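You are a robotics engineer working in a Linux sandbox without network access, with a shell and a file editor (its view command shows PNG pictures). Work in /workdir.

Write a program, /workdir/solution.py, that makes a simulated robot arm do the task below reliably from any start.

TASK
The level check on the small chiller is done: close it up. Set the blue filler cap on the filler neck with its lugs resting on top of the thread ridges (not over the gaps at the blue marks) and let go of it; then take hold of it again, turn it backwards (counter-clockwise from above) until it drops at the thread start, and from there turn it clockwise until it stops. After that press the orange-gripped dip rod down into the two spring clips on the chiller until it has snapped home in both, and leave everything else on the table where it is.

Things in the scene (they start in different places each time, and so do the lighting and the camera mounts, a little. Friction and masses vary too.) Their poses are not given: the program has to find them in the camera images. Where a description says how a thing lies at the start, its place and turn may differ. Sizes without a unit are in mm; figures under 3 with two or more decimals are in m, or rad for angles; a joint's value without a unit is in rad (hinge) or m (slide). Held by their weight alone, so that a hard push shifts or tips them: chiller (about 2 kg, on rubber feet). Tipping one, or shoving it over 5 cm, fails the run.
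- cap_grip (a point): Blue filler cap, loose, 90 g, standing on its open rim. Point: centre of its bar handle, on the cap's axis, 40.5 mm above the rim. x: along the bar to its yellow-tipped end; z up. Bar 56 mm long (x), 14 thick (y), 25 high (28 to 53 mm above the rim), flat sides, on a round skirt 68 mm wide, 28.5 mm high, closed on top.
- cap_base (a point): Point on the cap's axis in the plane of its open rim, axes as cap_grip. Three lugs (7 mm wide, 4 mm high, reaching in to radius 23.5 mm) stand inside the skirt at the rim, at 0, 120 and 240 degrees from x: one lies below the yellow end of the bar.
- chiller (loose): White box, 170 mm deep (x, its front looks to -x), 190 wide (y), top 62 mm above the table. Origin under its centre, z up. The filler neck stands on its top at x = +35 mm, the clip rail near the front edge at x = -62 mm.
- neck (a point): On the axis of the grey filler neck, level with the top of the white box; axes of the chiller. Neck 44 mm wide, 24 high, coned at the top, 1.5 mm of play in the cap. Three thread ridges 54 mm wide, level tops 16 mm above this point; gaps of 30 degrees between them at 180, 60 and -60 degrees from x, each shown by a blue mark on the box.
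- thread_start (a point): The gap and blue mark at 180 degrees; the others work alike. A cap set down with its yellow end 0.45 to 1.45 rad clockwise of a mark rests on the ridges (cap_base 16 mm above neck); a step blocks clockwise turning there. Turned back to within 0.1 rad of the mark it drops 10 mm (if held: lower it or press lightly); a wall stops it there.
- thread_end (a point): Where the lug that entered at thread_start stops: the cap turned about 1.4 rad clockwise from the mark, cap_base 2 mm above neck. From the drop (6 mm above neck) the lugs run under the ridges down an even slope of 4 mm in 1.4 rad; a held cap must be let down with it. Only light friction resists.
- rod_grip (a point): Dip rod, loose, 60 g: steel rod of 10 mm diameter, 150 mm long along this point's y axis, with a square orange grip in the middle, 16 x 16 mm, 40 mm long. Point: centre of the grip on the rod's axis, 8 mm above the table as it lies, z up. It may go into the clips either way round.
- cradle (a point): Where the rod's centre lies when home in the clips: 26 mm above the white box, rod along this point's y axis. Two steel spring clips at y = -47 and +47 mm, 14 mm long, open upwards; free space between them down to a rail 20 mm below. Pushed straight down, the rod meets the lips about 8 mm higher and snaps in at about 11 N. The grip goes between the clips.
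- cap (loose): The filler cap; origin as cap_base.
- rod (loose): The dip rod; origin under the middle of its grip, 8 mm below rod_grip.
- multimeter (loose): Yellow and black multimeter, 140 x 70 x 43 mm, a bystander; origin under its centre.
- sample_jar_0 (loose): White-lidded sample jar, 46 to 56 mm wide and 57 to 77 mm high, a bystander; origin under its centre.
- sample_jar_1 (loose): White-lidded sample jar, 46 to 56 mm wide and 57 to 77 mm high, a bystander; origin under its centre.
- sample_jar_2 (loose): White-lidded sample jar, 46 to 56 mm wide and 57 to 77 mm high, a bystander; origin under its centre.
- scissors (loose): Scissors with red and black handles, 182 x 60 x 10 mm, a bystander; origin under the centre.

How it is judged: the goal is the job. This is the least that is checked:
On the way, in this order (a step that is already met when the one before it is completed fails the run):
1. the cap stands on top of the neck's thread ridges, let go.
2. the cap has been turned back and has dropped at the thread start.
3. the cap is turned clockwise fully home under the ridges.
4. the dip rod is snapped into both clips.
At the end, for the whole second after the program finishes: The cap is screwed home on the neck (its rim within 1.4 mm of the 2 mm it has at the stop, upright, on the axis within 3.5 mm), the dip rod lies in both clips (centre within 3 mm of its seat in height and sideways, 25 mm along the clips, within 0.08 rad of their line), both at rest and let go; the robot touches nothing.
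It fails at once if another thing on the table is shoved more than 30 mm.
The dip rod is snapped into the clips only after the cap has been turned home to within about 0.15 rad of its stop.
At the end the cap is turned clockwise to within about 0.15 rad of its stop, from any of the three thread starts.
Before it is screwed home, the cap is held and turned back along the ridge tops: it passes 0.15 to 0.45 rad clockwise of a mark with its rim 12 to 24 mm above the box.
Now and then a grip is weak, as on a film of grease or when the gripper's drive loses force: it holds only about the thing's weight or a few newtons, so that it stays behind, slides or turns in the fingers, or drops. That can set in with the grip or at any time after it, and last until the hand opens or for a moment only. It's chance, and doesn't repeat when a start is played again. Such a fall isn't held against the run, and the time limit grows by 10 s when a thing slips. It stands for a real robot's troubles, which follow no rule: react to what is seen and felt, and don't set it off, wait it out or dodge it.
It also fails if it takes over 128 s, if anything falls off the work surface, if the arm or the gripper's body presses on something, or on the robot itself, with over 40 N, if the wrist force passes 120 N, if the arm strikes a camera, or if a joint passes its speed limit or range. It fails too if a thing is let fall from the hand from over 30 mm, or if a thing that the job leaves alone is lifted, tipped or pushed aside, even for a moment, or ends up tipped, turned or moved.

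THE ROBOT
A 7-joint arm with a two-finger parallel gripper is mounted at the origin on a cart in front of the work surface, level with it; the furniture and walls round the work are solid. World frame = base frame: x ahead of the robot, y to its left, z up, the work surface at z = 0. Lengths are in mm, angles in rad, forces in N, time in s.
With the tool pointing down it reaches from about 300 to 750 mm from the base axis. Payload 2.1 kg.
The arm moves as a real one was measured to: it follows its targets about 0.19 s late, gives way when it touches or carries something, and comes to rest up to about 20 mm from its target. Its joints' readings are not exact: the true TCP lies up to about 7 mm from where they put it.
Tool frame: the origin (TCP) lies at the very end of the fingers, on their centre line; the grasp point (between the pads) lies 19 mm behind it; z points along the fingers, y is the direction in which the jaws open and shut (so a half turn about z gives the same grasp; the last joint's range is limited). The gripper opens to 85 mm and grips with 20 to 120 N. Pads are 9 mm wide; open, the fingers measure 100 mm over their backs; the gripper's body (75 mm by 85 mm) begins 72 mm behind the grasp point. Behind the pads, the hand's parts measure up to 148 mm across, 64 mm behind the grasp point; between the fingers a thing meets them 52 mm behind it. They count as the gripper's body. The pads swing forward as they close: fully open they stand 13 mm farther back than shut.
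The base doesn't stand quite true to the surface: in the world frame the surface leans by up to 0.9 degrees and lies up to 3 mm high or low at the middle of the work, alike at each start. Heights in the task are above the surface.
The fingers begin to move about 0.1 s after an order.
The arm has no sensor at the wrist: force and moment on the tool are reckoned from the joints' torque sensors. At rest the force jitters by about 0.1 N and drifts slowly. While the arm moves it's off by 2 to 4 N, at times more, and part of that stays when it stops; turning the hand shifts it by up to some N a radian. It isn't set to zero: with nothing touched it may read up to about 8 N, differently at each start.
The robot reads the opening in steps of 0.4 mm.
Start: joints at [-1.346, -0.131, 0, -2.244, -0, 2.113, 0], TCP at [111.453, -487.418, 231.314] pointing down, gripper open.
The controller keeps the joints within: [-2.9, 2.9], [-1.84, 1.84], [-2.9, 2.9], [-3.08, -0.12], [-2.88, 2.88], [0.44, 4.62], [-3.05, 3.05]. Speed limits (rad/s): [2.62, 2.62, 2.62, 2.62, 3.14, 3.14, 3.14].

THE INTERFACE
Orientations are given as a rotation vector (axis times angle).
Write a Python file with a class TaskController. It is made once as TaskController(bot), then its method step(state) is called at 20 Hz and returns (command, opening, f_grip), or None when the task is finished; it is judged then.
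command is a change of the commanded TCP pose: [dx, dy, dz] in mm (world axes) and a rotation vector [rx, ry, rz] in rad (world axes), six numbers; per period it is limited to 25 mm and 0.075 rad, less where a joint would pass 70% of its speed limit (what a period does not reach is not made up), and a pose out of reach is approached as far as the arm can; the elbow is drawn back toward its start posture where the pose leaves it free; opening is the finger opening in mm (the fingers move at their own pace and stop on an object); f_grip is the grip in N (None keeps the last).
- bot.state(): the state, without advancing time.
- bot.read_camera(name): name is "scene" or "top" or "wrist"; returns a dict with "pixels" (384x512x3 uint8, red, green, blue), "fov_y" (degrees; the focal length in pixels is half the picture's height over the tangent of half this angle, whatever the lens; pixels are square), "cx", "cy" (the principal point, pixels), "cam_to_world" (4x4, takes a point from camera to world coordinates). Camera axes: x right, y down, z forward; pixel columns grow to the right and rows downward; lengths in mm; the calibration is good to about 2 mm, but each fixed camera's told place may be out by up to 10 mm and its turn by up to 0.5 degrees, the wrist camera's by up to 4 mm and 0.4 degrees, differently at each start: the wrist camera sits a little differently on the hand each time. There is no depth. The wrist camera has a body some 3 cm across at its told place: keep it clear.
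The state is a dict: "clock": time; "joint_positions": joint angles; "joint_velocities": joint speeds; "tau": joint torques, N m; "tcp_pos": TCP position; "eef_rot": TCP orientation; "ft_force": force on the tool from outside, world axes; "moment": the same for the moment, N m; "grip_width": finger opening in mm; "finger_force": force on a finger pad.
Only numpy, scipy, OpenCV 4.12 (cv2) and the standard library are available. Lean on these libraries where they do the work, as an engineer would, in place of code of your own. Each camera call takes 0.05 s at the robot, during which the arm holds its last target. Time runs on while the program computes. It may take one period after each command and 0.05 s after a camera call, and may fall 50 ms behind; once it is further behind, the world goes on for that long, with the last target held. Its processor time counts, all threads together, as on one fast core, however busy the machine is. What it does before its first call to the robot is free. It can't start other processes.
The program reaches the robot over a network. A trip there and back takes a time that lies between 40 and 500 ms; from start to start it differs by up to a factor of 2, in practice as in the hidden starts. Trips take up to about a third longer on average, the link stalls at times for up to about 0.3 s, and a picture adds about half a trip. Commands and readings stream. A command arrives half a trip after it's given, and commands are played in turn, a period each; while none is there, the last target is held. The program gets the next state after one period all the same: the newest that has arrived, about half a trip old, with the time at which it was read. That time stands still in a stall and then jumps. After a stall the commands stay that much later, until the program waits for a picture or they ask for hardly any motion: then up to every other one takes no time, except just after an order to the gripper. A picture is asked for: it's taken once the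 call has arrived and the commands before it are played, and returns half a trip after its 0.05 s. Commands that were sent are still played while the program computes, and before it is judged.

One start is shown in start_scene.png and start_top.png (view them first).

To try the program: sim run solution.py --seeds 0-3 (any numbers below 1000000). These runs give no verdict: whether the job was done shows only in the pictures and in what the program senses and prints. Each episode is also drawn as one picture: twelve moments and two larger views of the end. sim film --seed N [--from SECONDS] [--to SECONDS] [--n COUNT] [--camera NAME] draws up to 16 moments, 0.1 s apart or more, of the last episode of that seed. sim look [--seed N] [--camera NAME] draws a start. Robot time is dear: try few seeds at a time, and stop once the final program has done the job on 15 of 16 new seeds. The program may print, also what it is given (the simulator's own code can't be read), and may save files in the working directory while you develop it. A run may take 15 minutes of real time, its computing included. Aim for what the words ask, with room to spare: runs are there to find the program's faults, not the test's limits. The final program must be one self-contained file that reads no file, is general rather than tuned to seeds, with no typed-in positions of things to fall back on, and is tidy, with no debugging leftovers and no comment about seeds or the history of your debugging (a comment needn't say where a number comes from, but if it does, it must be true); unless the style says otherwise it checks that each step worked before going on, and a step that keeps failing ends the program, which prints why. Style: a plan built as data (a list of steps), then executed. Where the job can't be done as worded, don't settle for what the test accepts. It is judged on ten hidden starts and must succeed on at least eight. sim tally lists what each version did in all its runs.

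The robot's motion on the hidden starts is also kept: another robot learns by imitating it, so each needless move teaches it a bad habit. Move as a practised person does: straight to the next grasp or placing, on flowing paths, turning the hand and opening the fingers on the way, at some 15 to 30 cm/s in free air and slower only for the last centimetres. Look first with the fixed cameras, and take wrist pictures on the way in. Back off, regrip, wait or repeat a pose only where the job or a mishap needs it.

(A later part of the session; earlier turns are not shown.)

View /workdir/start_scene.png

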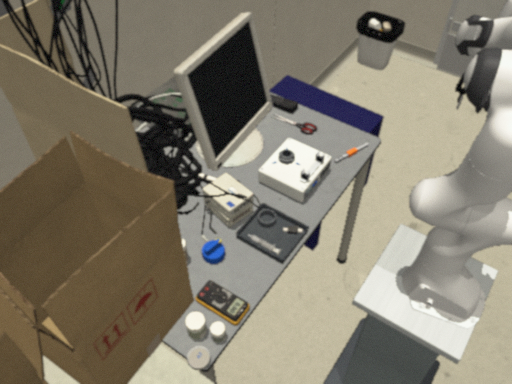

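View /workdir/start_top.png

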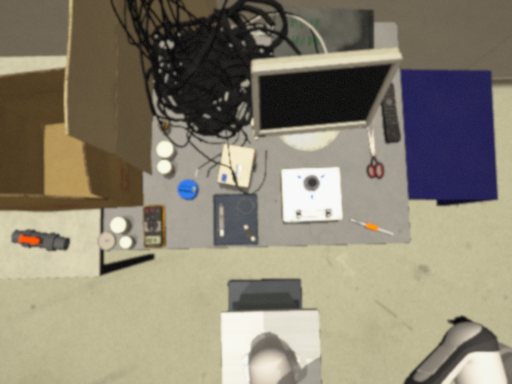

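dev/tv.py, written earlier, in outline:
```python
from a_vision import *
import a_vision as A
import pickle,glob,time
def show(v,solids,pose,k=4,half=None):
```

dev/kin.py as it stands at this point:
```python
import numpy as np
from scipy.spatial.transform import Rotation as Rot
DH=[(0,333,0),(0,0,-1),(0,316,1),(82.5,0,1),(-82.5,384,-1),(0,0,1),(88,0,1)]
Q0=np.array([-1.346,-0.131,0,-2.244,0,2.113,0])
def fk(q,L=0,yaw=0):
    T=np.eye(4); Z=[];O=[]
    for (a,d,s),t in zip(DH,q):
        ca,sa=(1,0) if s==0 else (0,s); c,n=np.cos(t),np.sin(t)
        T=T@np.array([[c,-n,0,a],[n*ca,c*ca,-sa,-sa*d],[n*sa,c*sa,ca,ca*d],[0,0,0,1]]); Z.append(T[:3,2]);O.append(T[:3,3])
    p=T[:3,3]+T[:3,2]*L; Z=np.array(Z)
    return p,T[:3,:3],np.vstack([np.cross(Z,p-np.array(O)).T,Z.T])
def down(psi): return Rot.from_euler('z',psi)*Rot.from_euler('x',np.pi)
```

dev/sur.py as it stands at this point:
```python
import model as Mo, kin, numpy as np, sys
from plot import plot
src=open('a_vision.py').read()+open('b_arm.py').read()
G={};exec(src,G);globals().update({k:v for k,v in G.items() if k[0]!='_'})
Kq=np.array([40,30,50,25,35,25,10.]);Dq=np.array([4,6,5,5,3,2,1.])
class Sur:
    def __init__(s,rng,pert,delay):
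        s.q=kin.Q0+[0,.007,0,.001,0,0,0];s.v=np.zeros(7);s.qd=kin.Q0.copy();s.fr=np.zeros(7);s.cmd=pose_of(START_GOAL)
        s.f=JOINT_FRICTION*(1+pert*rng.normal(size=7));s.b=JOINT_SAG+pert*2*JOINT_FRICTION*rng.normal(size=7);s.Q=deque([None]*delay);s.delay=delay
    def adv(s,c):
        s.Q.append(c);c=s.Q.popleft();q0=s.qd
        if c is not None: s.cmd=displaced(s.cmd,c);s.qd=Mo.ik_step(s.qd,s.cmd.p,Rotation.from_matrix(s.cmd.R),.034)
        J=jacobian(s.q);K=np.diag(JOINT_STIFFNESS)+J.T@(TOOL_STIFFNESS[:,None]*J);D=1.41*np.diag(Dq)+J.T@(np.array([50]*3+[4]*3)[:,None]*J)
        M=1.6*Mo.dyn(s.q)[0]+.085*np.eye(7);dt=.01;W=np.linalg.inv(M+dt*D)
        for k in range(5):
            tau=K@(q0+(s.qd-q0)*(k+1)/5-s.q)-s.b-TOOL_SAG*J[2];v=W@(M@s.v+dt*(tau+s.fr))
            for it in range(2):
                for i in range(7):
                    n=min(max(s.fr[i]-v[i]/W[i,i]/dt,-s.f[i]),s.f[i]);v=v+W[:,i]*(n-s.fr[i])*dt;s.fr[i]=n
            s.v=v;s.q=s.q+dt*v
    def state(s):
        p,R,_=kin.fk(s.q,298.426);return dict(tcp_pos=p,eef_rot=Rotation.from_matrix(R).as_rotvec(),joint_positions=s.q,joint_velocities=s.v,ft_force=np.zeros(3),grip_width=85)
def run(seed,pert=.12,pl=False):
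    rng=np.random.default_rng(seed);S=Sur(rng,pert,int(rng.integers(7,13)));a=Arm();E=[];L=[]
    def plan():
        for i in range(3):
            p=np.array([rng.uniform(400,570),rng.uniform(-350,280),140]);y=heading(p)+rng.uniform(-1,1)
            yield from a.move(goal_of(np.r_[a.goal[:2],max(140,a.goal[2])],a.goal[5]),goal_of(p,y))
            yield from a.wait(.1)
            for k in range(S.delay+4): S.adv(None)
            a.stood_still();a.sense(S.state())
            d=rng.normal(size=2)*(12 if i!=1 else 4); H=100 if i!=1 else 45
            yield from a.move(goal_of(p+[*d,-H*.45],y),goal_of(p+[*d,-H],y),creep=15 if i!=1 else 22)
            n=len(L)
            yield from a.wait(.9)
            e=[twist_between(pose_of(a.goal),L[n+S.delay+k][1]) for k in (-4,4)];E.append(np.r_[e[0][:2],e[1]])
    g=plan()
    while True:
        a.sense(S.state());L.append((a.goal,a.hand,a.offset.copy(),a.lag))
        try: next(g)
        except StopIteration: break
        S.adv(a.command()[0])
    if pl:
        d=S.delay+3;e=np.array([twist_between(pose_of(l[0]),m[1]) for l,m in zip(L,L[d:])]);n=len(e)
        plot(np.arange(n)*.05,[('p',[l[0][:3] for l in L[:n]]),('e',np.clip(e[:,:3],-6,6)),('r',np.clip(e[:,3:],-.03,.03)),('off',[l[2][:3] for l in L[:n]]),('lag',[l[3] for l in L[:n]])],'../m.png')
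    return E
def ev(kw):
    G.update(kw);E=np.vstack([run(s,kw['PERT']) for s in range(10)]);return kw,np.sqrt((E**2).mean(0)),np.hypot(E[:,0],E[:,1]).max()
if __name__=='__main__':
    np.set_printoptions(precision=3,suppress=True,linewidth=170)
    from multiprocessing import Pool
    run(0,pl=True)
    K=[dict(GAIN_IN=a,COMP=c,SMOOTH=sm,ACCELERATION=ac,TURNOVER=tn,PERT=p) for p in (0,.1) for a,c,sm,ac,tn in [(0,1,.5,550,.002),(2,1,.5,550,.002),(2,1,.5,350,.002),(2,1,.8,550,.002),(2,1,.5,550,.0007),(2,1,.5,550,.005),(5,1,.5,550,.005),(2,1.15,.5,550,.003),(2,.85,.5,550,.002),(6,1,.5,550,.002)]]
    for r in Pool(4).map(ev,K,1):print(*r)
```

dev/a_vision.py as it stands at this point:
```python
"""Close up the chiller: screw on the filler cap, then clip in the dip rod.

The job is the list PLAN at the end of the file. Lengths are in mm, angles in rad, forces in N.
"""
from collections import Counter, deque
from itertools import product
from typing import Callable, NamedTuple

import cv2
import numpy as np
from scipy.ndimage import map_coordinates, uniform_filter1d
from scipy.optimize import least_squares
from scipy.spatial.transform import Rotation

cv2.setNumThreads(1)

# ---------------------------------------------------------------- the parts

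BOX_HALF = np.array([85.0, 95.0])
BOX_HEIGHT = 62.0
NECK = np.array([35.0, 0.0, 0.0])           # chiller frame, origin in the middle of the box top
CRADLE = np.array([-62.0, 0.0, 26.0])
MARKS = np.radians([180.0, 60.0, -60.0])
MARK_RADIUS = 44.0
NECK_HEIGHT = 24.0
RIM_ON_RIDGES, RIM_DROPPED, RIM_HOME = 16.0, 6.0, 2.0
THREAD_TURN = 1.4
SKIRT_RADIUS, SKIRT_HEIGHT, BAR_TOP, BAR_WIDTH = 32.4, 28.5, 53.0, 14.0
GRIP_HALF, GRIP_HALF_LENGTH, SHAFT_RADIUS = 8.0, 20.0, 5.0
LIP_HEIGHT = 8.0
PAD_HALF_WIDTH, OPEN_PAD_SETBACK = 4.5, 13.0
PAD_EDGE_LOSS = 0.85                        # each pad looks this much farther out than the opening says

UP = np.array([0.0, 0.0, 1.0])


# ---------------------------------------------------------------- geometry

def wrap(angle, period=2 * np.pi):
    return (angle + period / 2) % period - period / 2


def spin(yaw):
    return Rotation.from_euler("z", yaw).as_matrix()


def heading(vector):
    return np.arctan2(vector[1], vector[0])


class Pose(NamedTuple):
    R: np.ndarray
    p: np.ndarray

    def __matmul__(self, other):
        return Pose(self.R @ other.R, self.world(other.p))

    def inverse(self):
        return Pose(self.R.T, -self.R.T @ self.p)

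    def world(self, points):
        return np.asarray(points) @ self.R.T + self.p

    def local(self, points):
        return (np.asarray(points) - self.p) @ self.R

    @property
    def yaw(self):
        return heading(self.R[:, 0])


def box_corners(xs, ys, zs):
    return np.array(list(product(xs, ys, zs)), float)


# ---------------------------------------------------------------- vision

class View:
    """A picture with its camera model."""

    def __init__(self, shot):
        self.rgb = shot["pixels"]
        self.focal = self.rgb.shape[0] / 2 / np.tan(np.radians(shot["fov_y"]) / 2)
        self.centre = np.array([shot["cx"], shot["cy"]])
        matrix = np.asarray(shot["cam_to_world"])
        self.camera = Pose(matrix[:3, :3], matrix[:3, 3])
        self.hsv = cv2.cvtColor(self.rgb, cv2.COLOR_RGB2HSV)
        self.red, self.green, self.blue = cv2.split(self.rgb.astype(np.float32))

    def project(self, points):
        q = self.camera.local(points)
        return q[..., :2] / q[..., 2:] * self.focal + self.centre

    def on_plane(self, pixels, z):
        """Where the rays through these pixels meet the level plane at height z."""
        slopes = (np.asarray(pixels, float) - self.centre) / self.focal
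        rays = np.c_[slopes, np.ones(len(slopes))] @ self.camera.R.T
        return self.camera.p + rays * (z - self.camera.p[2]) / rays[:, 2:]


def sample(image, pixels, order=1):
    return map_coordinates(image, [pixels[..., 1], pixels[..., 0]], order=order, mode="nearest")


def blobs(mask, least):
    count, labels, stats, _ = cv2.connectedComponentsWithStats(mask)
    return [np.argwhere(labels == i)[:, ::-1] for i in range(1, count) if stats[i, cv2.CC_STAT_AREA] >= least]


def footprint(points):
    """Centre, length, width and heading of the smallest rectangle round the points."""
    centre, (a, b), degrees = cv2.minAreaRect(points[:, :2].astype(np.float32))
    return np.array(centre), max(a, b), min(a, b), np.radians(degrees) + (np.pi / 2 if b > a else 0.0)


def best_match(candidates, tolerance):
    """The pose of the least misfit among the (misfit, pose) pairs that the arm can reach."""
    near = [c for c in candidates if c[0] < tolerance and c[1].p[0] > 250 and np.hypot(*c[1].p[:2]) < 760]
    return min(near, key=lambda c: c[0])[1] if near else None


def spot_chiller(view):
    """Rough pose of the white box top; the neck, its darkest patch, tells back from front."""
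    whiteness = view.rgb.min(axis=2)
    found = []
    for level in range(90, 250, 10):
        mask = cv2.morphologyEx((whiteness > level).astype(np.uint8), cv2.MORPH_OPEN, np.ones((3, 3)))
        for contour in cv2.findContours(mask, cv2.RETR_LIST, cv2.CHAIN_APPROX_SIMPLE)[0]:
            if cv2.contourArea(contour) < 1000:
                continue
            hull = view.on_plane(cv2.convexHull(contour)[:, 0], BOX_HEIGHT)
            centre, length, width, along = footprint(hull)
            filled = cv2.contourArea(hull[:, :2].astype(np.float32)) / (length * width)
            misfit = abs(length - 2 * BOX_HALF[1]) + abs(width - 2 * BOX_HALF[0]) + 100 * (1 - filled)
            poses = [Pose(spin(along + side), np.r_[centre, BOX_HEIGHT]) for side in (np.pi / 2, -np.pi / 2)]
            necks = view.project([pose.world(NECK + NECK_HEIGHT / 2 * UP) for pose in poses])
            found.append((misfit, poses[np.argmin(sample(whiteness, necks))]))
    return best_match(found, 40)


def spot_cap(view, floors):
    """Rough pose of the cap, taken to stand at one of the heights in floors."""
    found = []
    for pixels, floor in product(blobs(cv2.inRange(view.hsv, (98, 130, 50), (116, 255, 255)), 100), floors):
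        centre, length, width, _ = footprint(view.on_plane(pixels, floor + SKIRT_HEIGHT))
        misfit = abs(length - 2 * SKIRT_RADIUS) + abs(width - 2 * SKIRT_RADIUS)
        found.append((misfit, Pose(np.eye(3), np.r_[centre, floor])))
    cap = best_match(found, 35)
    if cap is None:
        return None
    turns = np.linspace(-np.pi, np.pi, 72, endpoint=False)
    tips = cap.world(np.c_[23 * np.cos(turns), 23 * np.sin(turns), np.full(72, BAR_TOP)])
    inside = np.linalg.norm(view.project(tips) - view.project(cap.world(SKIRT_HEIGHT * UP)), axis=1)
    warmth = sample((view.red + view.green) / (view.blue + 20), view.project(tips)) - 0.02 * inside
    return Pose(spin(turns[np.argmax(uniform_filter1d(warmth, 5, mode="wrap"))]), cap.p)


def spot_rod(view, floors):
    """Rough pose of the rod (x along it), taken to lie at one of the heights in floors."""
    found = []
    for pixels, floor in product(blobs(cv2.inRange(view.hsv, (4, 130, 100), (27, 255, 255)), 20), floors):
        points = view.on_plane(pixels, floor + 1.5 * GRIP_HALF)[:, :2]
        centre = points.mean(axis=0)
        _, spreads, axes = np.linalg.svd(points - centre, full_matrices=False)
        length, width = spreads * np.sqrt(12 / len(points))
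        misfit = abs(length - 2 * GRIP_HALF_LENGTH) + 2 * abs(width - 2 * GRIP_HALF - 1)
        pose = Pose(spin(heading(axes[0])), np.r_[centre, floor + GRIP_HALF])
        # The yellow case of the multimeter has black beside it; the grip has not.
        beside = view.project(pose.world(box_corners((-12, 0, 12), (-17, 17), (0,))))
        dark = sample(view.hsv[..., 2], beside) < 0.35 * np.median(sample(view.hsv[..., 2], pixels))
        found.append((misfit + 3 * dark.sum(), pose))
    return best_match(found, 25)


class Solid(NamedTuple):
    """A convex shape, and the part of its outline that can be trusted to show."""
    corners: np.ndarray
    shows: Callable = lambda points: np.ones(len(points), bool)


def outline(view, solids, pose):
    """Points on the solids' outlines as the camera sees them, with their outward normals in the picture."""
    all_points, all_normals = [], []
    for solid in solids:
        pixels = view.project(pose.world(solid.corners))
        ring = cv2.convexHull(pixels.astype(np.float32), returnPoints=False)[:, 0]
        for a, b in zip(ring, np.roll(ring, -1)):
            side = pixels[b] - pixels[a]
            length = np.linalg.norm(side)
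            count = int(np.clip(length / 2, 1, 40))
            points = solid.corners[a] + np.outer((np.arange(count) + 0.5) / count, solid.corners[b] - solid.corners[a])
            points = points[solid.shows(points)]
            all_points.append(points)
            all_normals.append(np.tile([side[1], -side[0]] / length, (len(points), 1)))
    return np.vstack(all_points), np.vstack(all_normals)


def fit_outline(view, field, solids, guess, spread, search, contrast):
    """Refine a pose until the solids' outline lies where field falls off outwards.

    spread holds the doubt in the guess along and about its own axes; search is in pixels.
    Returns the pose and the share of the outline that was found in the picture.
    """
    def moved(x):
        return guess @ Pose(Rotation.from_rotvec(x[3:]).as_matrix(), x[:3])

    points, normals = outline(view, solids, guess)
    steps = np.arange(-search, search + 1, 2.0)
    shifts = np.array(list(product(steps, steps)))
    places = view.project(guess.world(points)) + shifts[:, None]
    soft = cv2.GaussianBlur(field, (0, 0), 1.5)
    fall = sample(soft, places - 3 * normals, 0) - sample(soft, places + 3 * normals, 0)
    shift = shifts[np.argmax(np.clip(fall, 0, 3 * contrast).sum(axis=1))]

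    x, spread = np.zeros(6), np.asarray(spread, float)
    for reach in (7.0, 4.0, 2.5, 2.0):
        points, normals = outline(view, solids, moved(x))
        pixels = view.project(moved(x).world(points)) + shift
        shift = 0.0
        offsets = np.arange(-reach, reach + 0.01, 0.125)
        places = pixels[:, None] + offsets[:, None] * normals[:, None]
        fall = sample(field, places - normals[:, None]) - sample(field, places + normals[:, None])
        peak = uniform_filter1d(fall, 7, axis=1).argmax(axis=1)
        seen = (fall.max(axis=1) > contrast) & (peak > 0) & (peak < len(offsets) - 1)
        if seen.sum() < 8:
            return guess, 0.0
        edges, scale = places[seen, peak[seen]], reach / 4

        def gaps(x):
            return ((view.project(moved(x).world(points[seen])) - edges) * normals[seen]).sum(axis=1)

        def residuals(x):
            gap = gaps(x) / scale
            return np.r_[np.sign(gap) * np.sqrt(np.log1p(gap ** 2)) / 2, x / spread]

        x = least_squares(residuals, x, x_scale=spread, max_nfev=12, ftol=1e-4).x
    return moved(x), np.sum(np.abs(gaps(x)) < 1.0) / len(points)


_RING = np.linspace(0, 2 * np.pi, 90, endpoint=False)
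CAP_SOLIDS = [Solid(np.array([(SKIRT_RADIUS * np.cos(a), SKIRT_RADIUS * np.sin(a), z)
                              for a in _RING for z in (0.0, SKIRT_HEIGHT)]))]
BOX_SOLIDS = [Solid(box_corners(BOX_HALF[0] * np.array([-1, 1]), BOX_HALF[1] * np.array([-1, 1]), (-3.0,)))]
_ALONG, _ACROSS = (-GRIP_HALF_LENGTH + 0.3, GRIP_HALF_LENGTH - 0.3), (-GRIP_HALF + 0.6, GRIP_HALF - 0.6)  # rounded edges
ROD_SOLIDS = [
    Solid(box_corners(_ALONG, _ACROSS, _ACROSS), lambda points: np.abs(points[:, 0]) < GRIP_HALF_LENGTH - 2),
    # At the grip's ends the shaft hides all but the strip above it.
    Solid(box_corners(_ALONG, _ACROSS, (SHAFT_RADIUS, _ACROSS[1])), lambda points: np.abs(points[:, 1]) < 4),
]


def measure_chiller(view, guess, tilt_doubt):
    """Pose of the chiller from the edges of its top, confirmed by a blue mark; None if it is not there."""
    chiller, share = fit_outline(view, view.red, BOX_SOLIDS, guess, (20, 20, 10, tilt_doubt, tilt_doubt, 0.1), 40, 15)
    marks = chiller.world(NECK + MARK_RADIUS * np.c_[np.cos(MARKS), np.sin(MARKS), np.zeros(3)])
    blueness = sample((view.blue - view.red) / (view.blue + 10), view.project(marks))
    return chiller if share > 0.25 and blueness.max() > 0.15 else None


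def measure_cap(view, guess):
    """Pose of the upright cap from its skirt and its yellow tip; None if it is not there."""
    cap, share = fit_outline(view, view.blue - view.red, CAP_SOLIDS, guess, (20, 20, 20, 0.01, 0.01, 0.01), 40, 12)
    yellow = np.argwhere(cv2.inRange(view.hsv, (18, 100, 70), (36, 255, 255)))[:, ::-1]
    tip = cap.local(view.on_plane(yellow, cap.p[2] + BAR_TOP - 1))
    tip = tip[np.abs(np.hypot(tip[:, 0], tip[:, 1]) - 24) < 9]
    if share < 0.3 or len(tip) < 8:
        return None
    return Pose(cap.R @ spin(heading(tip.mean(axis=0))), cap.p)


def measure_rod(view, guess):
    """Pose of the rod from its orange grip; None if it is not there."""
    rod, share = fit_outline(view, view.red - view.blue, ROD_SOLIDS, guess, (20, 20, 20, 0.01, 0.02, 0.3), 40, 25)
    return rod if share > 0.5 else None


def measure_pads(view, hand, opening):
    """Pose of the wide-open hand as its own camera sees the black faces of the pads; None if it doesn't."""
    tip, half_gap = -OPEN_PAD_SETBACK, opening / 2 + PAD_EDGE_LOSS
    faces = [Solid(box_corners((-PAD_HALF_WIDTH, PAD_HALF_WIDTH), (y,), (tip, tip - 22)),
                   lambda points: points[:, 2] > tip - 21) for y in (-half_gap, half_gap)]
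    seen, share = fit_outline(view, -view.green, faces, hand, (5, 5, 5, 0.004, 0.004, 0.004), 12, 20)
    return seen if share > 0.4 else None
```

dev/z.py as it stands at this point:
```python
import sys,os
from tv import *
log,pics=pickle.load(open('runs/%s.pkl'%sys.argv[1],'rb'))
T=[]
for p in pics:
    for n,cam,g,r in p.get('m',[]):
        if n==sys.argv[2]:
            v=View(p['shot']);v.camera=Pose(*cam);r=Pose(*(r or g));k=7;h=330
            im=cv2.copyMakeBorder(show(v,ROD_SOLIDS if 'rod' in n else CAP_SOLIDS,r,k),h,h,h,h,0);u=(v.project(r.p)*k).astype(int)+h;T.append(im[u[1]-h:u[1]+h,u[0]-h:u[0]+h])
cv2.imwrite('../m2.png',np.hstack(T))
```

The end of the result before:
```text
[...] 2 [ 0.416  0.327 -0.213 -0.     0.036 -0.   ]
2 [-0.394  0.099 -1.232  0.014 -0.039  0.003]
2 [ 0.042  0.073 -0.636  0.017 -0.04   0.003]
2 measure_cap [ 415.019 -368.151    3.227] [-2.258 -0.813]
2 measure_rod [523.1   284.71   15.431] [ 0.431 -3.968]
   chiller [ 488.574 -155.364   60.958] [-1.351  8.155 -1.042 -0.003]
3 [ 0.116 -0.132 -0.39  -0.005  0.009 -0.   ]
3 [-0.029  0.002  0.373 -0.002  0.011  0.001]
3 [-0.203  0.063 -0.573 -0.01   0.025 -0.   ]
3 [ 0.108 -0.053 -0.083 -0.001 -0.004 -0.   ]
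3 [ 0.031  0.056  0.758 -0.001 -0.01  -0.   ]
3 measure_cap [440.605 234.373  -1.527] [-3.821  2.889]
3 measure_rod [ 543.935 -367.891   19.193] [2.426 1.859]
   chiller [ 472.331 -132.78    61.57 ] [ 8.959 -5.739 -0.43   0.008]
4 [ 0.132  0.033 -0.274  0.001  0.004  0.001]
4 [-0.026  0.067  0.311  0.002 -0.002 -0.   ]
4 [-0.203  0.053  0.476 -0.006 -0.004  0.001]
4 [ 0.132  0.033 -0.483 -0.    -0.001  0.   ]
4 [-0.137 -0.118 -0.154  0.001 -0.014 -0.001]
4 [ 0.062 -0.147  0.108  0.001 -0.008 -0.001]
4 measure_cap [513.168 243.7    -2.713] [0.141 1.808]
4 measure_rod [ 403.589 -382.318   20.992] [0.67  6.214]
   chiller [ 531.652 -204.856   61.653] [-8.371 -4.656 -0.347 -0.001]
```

```bash
cd /workdir/dev; python3 - <<'E'
import numpy as np
P=np.array([(443,-321,1.4),(396,-407,2.2),(415,-368,3.2),(441,234,-1.5),(513,244,-2.7),(501,-124,.4),(477,-103,.3),(489,-155,-1),(472,-133,-.4),(532,-205,-.35)])
print(np.linalg.lstsq(np.c_[P[:,:2]-[480,0],np.ones(10)],P[:,2],rcond=None)[0])
s=open('a_vision.py').read()
s=s.replace("PAD_EDGE_LOSS = 0.85","PAD_EDGE_LOSS = 1.05")
s=s.replace('''UP = np.array([0.0, 0.0, 1.0])
''','''UP = np.array([0.0, 0.0, 1.0])
SURFACE_NORMAL = np.array([0.015, 0.0055, 1.0])     # the table's fixed lean, from heights measured across it
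''')
s=s.replace('''def box_corners(''','''def upright(point, yaw, normal=SURFACE_NORMAL):
    return Pose(Rotation.from_rotvec(np.cross(UP, normal)).as_matrix() @ spin(yaw), np.asarray(point, float))


def box_corners(''')
s=s.replace("Pose(spin(along + side), np.r_[centre, BOX_HEIGHT])","upright(np.r_[centre, BOX_HEIGHT], along + side)")
s=s.replace("Pose(np.eye(3), np.r_[centre, floor])","upright(np.r_[centre, floor], 0.0)")
s=s.replace('''Pose(spin(turns[np.argmax(uniform_filter1d(warmth, 5, mode="wrap"))]), cap.p)''','''upright(cap.p, turns[np.argmax(uniform_filter1d(warmth, 5, mode="wrap"))])''')
s=s.replace("Pose(spin(heading(axes[0])), np.r_[centre, floor + GRIP_HALF])","upright(np.r_[centre, floor + GRIP_HALF], heading(axes[0]))")
i=s.index("_RING = ");j=s.index("def measure_pads")
s=s[:i]+'''# The shapes as they show in a picture, where ribs and rounded edges leave them a little under their full size.
CAP_SOLIDS = [Solid(np.array([spin(a) @ [SKIRT_RADIUS - 1.6, 0.0, z]
                              for a in np.radians(range(0, 360, 4)) for z in (0.0, SKIRT_HEIGHT)]))]
BOX_SOLIDS = [Solid(box_corners(both_ways(BOX_HALF[0] - 1.0), both_ways(BOX_HALF[1] - 1.0), (-1.0,)))]
ROD_SOLIDS = [
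    Solid(box_corners(both_ways(GRIP_HALF_LENGTH), both_ways(GRIP_HALF - 0.45), both_ways(GRIP_HALF - 0.45)),
          lambda points: np.abs(points[:, 0]) < GRIP_HALF_LENGTH - 2, spacing=4.0),
    # At the grip's ends the shaft hides all but the strip above it.
    Solid(box_corners(both_ways(GRIP_HALF_LENGTH), both_ways(GRIP_HALF), (SHAFT_RADIUS, GRIP_HALF - 0.45)),
          lambda points: np.abs(points[:, 1]) < 4, spacing=0.7),
]


def measure_chiller(view, guess):
    """Pose of the chiller from the edges of its top; None if it is not there."""
    chiller, share = fit_outline(view, view.red, BOX_SOLIDS, upright(guess.p, guess.yaw),
                                 spread=(20, 20, 5, 0.002, 0.002, 0.05), search=26, contrast=12)
    return chiller if share > 0.3 else None


def measure_cap(view, guess):
    """Pose of the upright cap from its skirt and its yellow tip; None if it is not there."""
    cap, share = fit_outline(view, view.blue - view.red, CAP_SOLIDS, upright(guess.p, 0.0),
                             spread=(20, 20, 20, 0.01, 0.01, 0.01), search=40, contrast=12)
    yellow = np.argwhere(cv2.inRange(view.hsv, (18, 70, 60), (40, 255, 255)))[:, ::-1]
    tip = cap.local(view.on_plane(yellow, cap.p[2] + BAR_TOP - 1))
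    tip = tip[np.abs(np.hypot(tip[:, 0], tip[:, 1]) - 24) < 9]
    if share < 0.3 or len(tip) < 8:
        return None
    towards = heading(np.median(tip, axis=0))
    tip = tip @ spin(towards)
    sideways = np.percentile(tip[np.abs(tip[:, 1]) < 16, 1], (3, 97)).mean()
    return upright(cap.p, cap.yaw + towards + sideways / 24)


def measure_rod(view, guess):
    """Pose of the rod from its orange grip; None if it is not there."""
    rod, share = fit_outline(view, view.red - view.blue, ROD_SOLIDS, upright(guess.p, guess.yaw),
                             spread=(20, 20, 20, 0.01, 0.02, 0.3), search=40, contrast=20)
    return rod if share > 0.5 else None


'''+s[j:]
s=s.replace("BAR_TOP, BAR_WIDTH = 32.4, 28.5, 53.0, 14.0","BAR_TOP = 34.0, 28.5, 53.0")
s=s.replace('''def box_corners(''','''def both_ways(half):
    return -half, half


def box_corners(''')
s=s.replace("    shows: Callable = lambda points: np.ones(len(points), bool)\n","    shows: Callable = lambda points: np.ones(len(points), bool)\n    spacing: float = 2.0        # pixels between outline points\n").replace("np.clip(length / 2, 1, 40)","np.clip(length / solid.spacing, 1, 50)")
s=s.replace("MARK_RADIUS = 44.0\n","")
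open('a_vision.py','w').write(s)
E
cat > replay.py <<'E'
import os,sys
from tv import *
import kin
DQ=np.array([-0.010,0.001,0.005,-0.004,0.023,-0.008,0.017])
def FK(q): p,R,_=kin.fk(q,298.426);return Pose(R,p)
def tw(a,b): return np.r_[b.p-a.p,Rotation.from_matrix(b.R@a.R.T).as_rotvec()]
_f=A.fit_outline;SH=[]
def f(*a,**k):
    r=_f(*a,**k);SH.append(round(float(r[1]),2));return r
A.fit_outline=f
def replay(r):
    log,pics=pickle.load(open('runs/%s.pkl'%r,'rb'));st=log[0]['st'];h0=FK(st['joint_positions']);SH.clear()
    cv=View(pics[1]['shot']);told=h0.inverse()@cv.camera;true=measure_pads(cv,h0,st['grip_width']).inverse()@cv.camera
    print(r,'pads',SH,true.p-told.p)
    for p in pics[2:]:
        if p['name']!='wrist':continue
        v=View(p['shot']);hand=v.camera@told.inverse();q=log[min(p['k']+1,len(log)-1)]['st']['joint_positions'].copy()
        for i in range(3): q=q+np.linalg.pinv(kin.fk(q,298.426)[2])@tw(FK(q),hand)
        hand=FK(q+DQ);v.camera=hand@true;SH.clear();o=''
        for n,cam,g,res in p.get('m',[]):
            m=getattr(A,n)(v,v.camera@Pose(*cam).inverse()@Pose(*g))
            if m is None: o+=' NONE';continue
            if n=='measure_chiller': ch=m;o+=' box %s %.3f'%(m.p.round(1),m.yaw)
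            elif 'reach' in p['step']: o+=' %s over plane %.1f'%(m.p.round(1),m.p[2]+.015*(m.p[0]-480)+.0055*m.p[1])
            elif 'carry' in p['step']: h=hand.inverse()@m;o+=' in hand %s %.3f'%(h.p.round(1),wrap(h.yaw,np.pi))
            elif 'cap' in n: o+=' seat %s ang %.3f dyaw %.3f'%((ch.local(m.p)-NECK).round(1),(ch.yaw+np.pi-m.yaw+.3)%(2*np.pi/3)-.3,wrap(m.yaw-hand.yaw,np.pi))
            else: o+=' seat %s'%(ch.local(m.p)-CRADLE).round(1)
        print('  %-20s'%p['step'],o,SH)
for r in sys.argv[1:]: replay(r)
E
python3 replay.py 92151268 92153990 92153920 92153822 92153894
```

```text
[-0.01456207 -0.00568041 -0.78123928]
92151268 pads [0.84] [-2.768 -1.829 -2.776]
  reach cap             [ 443.1 -320.8    3. ] over plane 0.7 [0.88]
  carry cap             box [ 500.2 -124.4   63.6] 0.269 in hand [-2.3  0.3 33.6] 0.121 [0.82, 0.56]
  leave cap on ridges   box [ 500.2 -124.4   63.5] 0.270 seat [-0.1 -1.2 15.5] ang 0.816 dyaw -0.012 [0.7, 0.66]
  leave cap home        box [ 500.3 -124.    63.8] 0.269 seat [ 0.5 -0.6  1.2] ang 1.410 dyaw 0.026 [0.73, 0.62]
  reach rod             [452.6 244.2  10.3] over plane 11.2 [1.0]
  carry rod             box [ 500.4 -123.4   63.6] 0.269 in hand [-7.3  0.1 -5.5] 0.002 [0.66, 1.0]
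  leave rod             box [ 500.6 -123.5   63.8] 0.269 seat [-0.3  4.7 -0.9] [0.65, 1.0]
92153990 pads [0.92] [ 1.99   1.988 -4.707]
  reach cap             [ 396.2 -407.8    2.7] over plane -0.8 [0.73]
  reach cap             [ 399.  -410.8    1.8] over plane -1.7 [0.78]
  carry cap             box [ 476.8 -103.2   63.3] 0.064 in hand [ 1.7  0.3 32.7] -0.115 [0.75, 0.59]
  leave cap on ridges   box [ 477.  -103.1   63.4] 0.065 seat [-0.  -2.4 13.6] ang 0.671 dyaw 0.131 [0.66, 0.63]
  leave cap home        box [ 477.2 -103.1   63.4] 0.064 seat [-0.1 -1.2  0.1] ang 1.408 dyaw 0.071 [0.55, 0.64]
  reach rod             [560.2 248.1   2.2] over plane 4.8 [1.0]
  carry rod             box [ 476.6 -104.6   63.8] 0.063 in hand [ 0.6 -0.3 -1.4] -0.002 [0.59, 0.8]
  leave rod home        box [ 476.9 -104.4   63.7] 0.063 seat [-0.1  0.9 -2.3] [0.48, 1.0]
92153920 pads [0.96] [-0.604  1.207 -1.297]
  reach cap             [ 414.9 -369.1    3.9] over plane 0.9 [0.86]
  carry cap             box [ 488.5 -155.3   64.3] 0.047 in hand [ 2.7  0.4 34.1] -0.010 [0.67, 0.56]
  leave cap on ridges   box [ 488.6 -155.1   63.9] 0.049 seat [-0.7 -3.7 17. ] ang 0.780 dyaw 0.026 [0.65, 0.63]
  leave cap home        box [ 488.6 -154.8   63.8] 0.049 seat [ 0.1 -1.6  1.3] ang 1.415 dyaw 0.031 [0.46, 0.61]
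  reach rod             [524.8 286.7   7.3] over plane 9.5 [1.0]
  carry rod             box [ 488.  -155.4   64.7] 0.048 in hand [ 5.1 -0.2 -3.3] -0.015 [0.56, 0.82]
  leave rod home        box [ 488.1 -155.5   64.6] 0.047 seat [ 0.2  0.8 -0.1] [0.47, 1.0]
92153822 pads [0.85] [-0.143  1.002 -6.345]
  reach cap             [440.9 234.   -0.9] over plane -0.2 [0.89]
  carry cap             box [ 471.7 -132.7   63.3] 0.278 in hand [ 0.9  0.7 34.4] -0.038 [0.68, 0.59]
  leave cap on ridges   box [ 471.6 -132.5   63.6] 0.278 seat [ 0.3 -1.3 15.1] ang 0.776 dyaw 0.024 [0.65, 0.65]
  leave cap home        box [ 471.7 -132.    61.3] 0.273 seat [ 0.1 -1.4  3.9] ang 1.401 dyaw 0.043 [0.42, 0.58]
  reach rod             [ 544.2 -370.9    8.9] over plane 7.8 [1.0]
  carry rod             box [ 471.7 -132.3   63.2] 0.277 in hand [ 3.1  0.1 -4.6] 0.003 [0.68, 0.83]
  leave rod home        box [ 471.9 -132.1   63.7] 0.278 seat [-0.7 -5.1 -2.1] [0.58, 1.0]
92153894 pads [0.94] [-3.517  1.776 -3.436]
  reach cap             [514.1 244.2  -1.1] over plane 0.8 [0.86]
  carry cap             box [ 531.1 -204.3   63.2] 0.117 in hand [-5.7  0.6 33.5] 0.078 [0.81, 0.55]
  leave cap on ridges   box [ 531.1 -204.3   63.2] 0.116 seat [ 1.7 -0.6 15.2] ang 0.782 dyaw 0.016 [0.73, 0.64]
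  leave cap home        box [ 531.4 -204.3   63.1] 0.117 seat [ 0.6 -1.1  1.2] ang 1.416 dyaw 0.027 [0.72, 0.63]
  reach rod             [ 403.  -385.2   11.3] over plane 8.0 [1.0]
  carry rod             box [ 531.9 -204.4   63.2] 0.117 in hand [ 4.   0.3 -0.5] 0.024 [0.67, 0.78]
  leave rod home        box [ 531.7 -204.6   63.6] 0.116 seat [-0.7 -5.4 -1.7] [0.62, 1.0]
  leave rod home        box [ 531.7 -204.6   63.6] 0.116 seat [-0.7 -5.5 -1.4] [0.64, 1.0]
```

```bash
cd /workdir/dev; python3 - <<'E'
from tv import *
T=[]
log,pics=pickle.load(open('runs/92153990.pkl','rb'))
for p in pics[4:7]:
    n,cam,g,r=p['m'][1];v=View(p['shot']);v.camera=Pose(*cam);c=measure_cap(v,Pose(*g));k=6;h=330
    im=show(v,CAP_SOLIDS,c,k)
    for u in np.argwhere(cv2.inRange(v.hsv, (18, 70, 60), (40, 255, 255)))[:, ::-1]: cv2.circle(im,tuple(u*k+k//2),1,(0,0,255),-1)
    u=(v.project(c.world([0,0,28]))*k).astype(int);T.append(im[u[1]-h:u[1]+h,u[0]-h:u[0]+h])
B=[]
for r,i in (('92153822',5),('92153920',5)):
    log,pics=pickle.load(open('runs/%s.pkl'%r,'rb'));p=pics[i];n,cam,g,r=p['m'][0];v=View(p['shot']);v.camera=Pose(*cam)
    B.append(cv2.resize(show(v,BOX_SOLIDS,measure_chiller(v,Pose(*g)),2),(990,742)))
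cv2.imwrite('../m.png',np.vstack([np.hstack(T),np.hstack(B)]))
E
```

View /workdir/m.png

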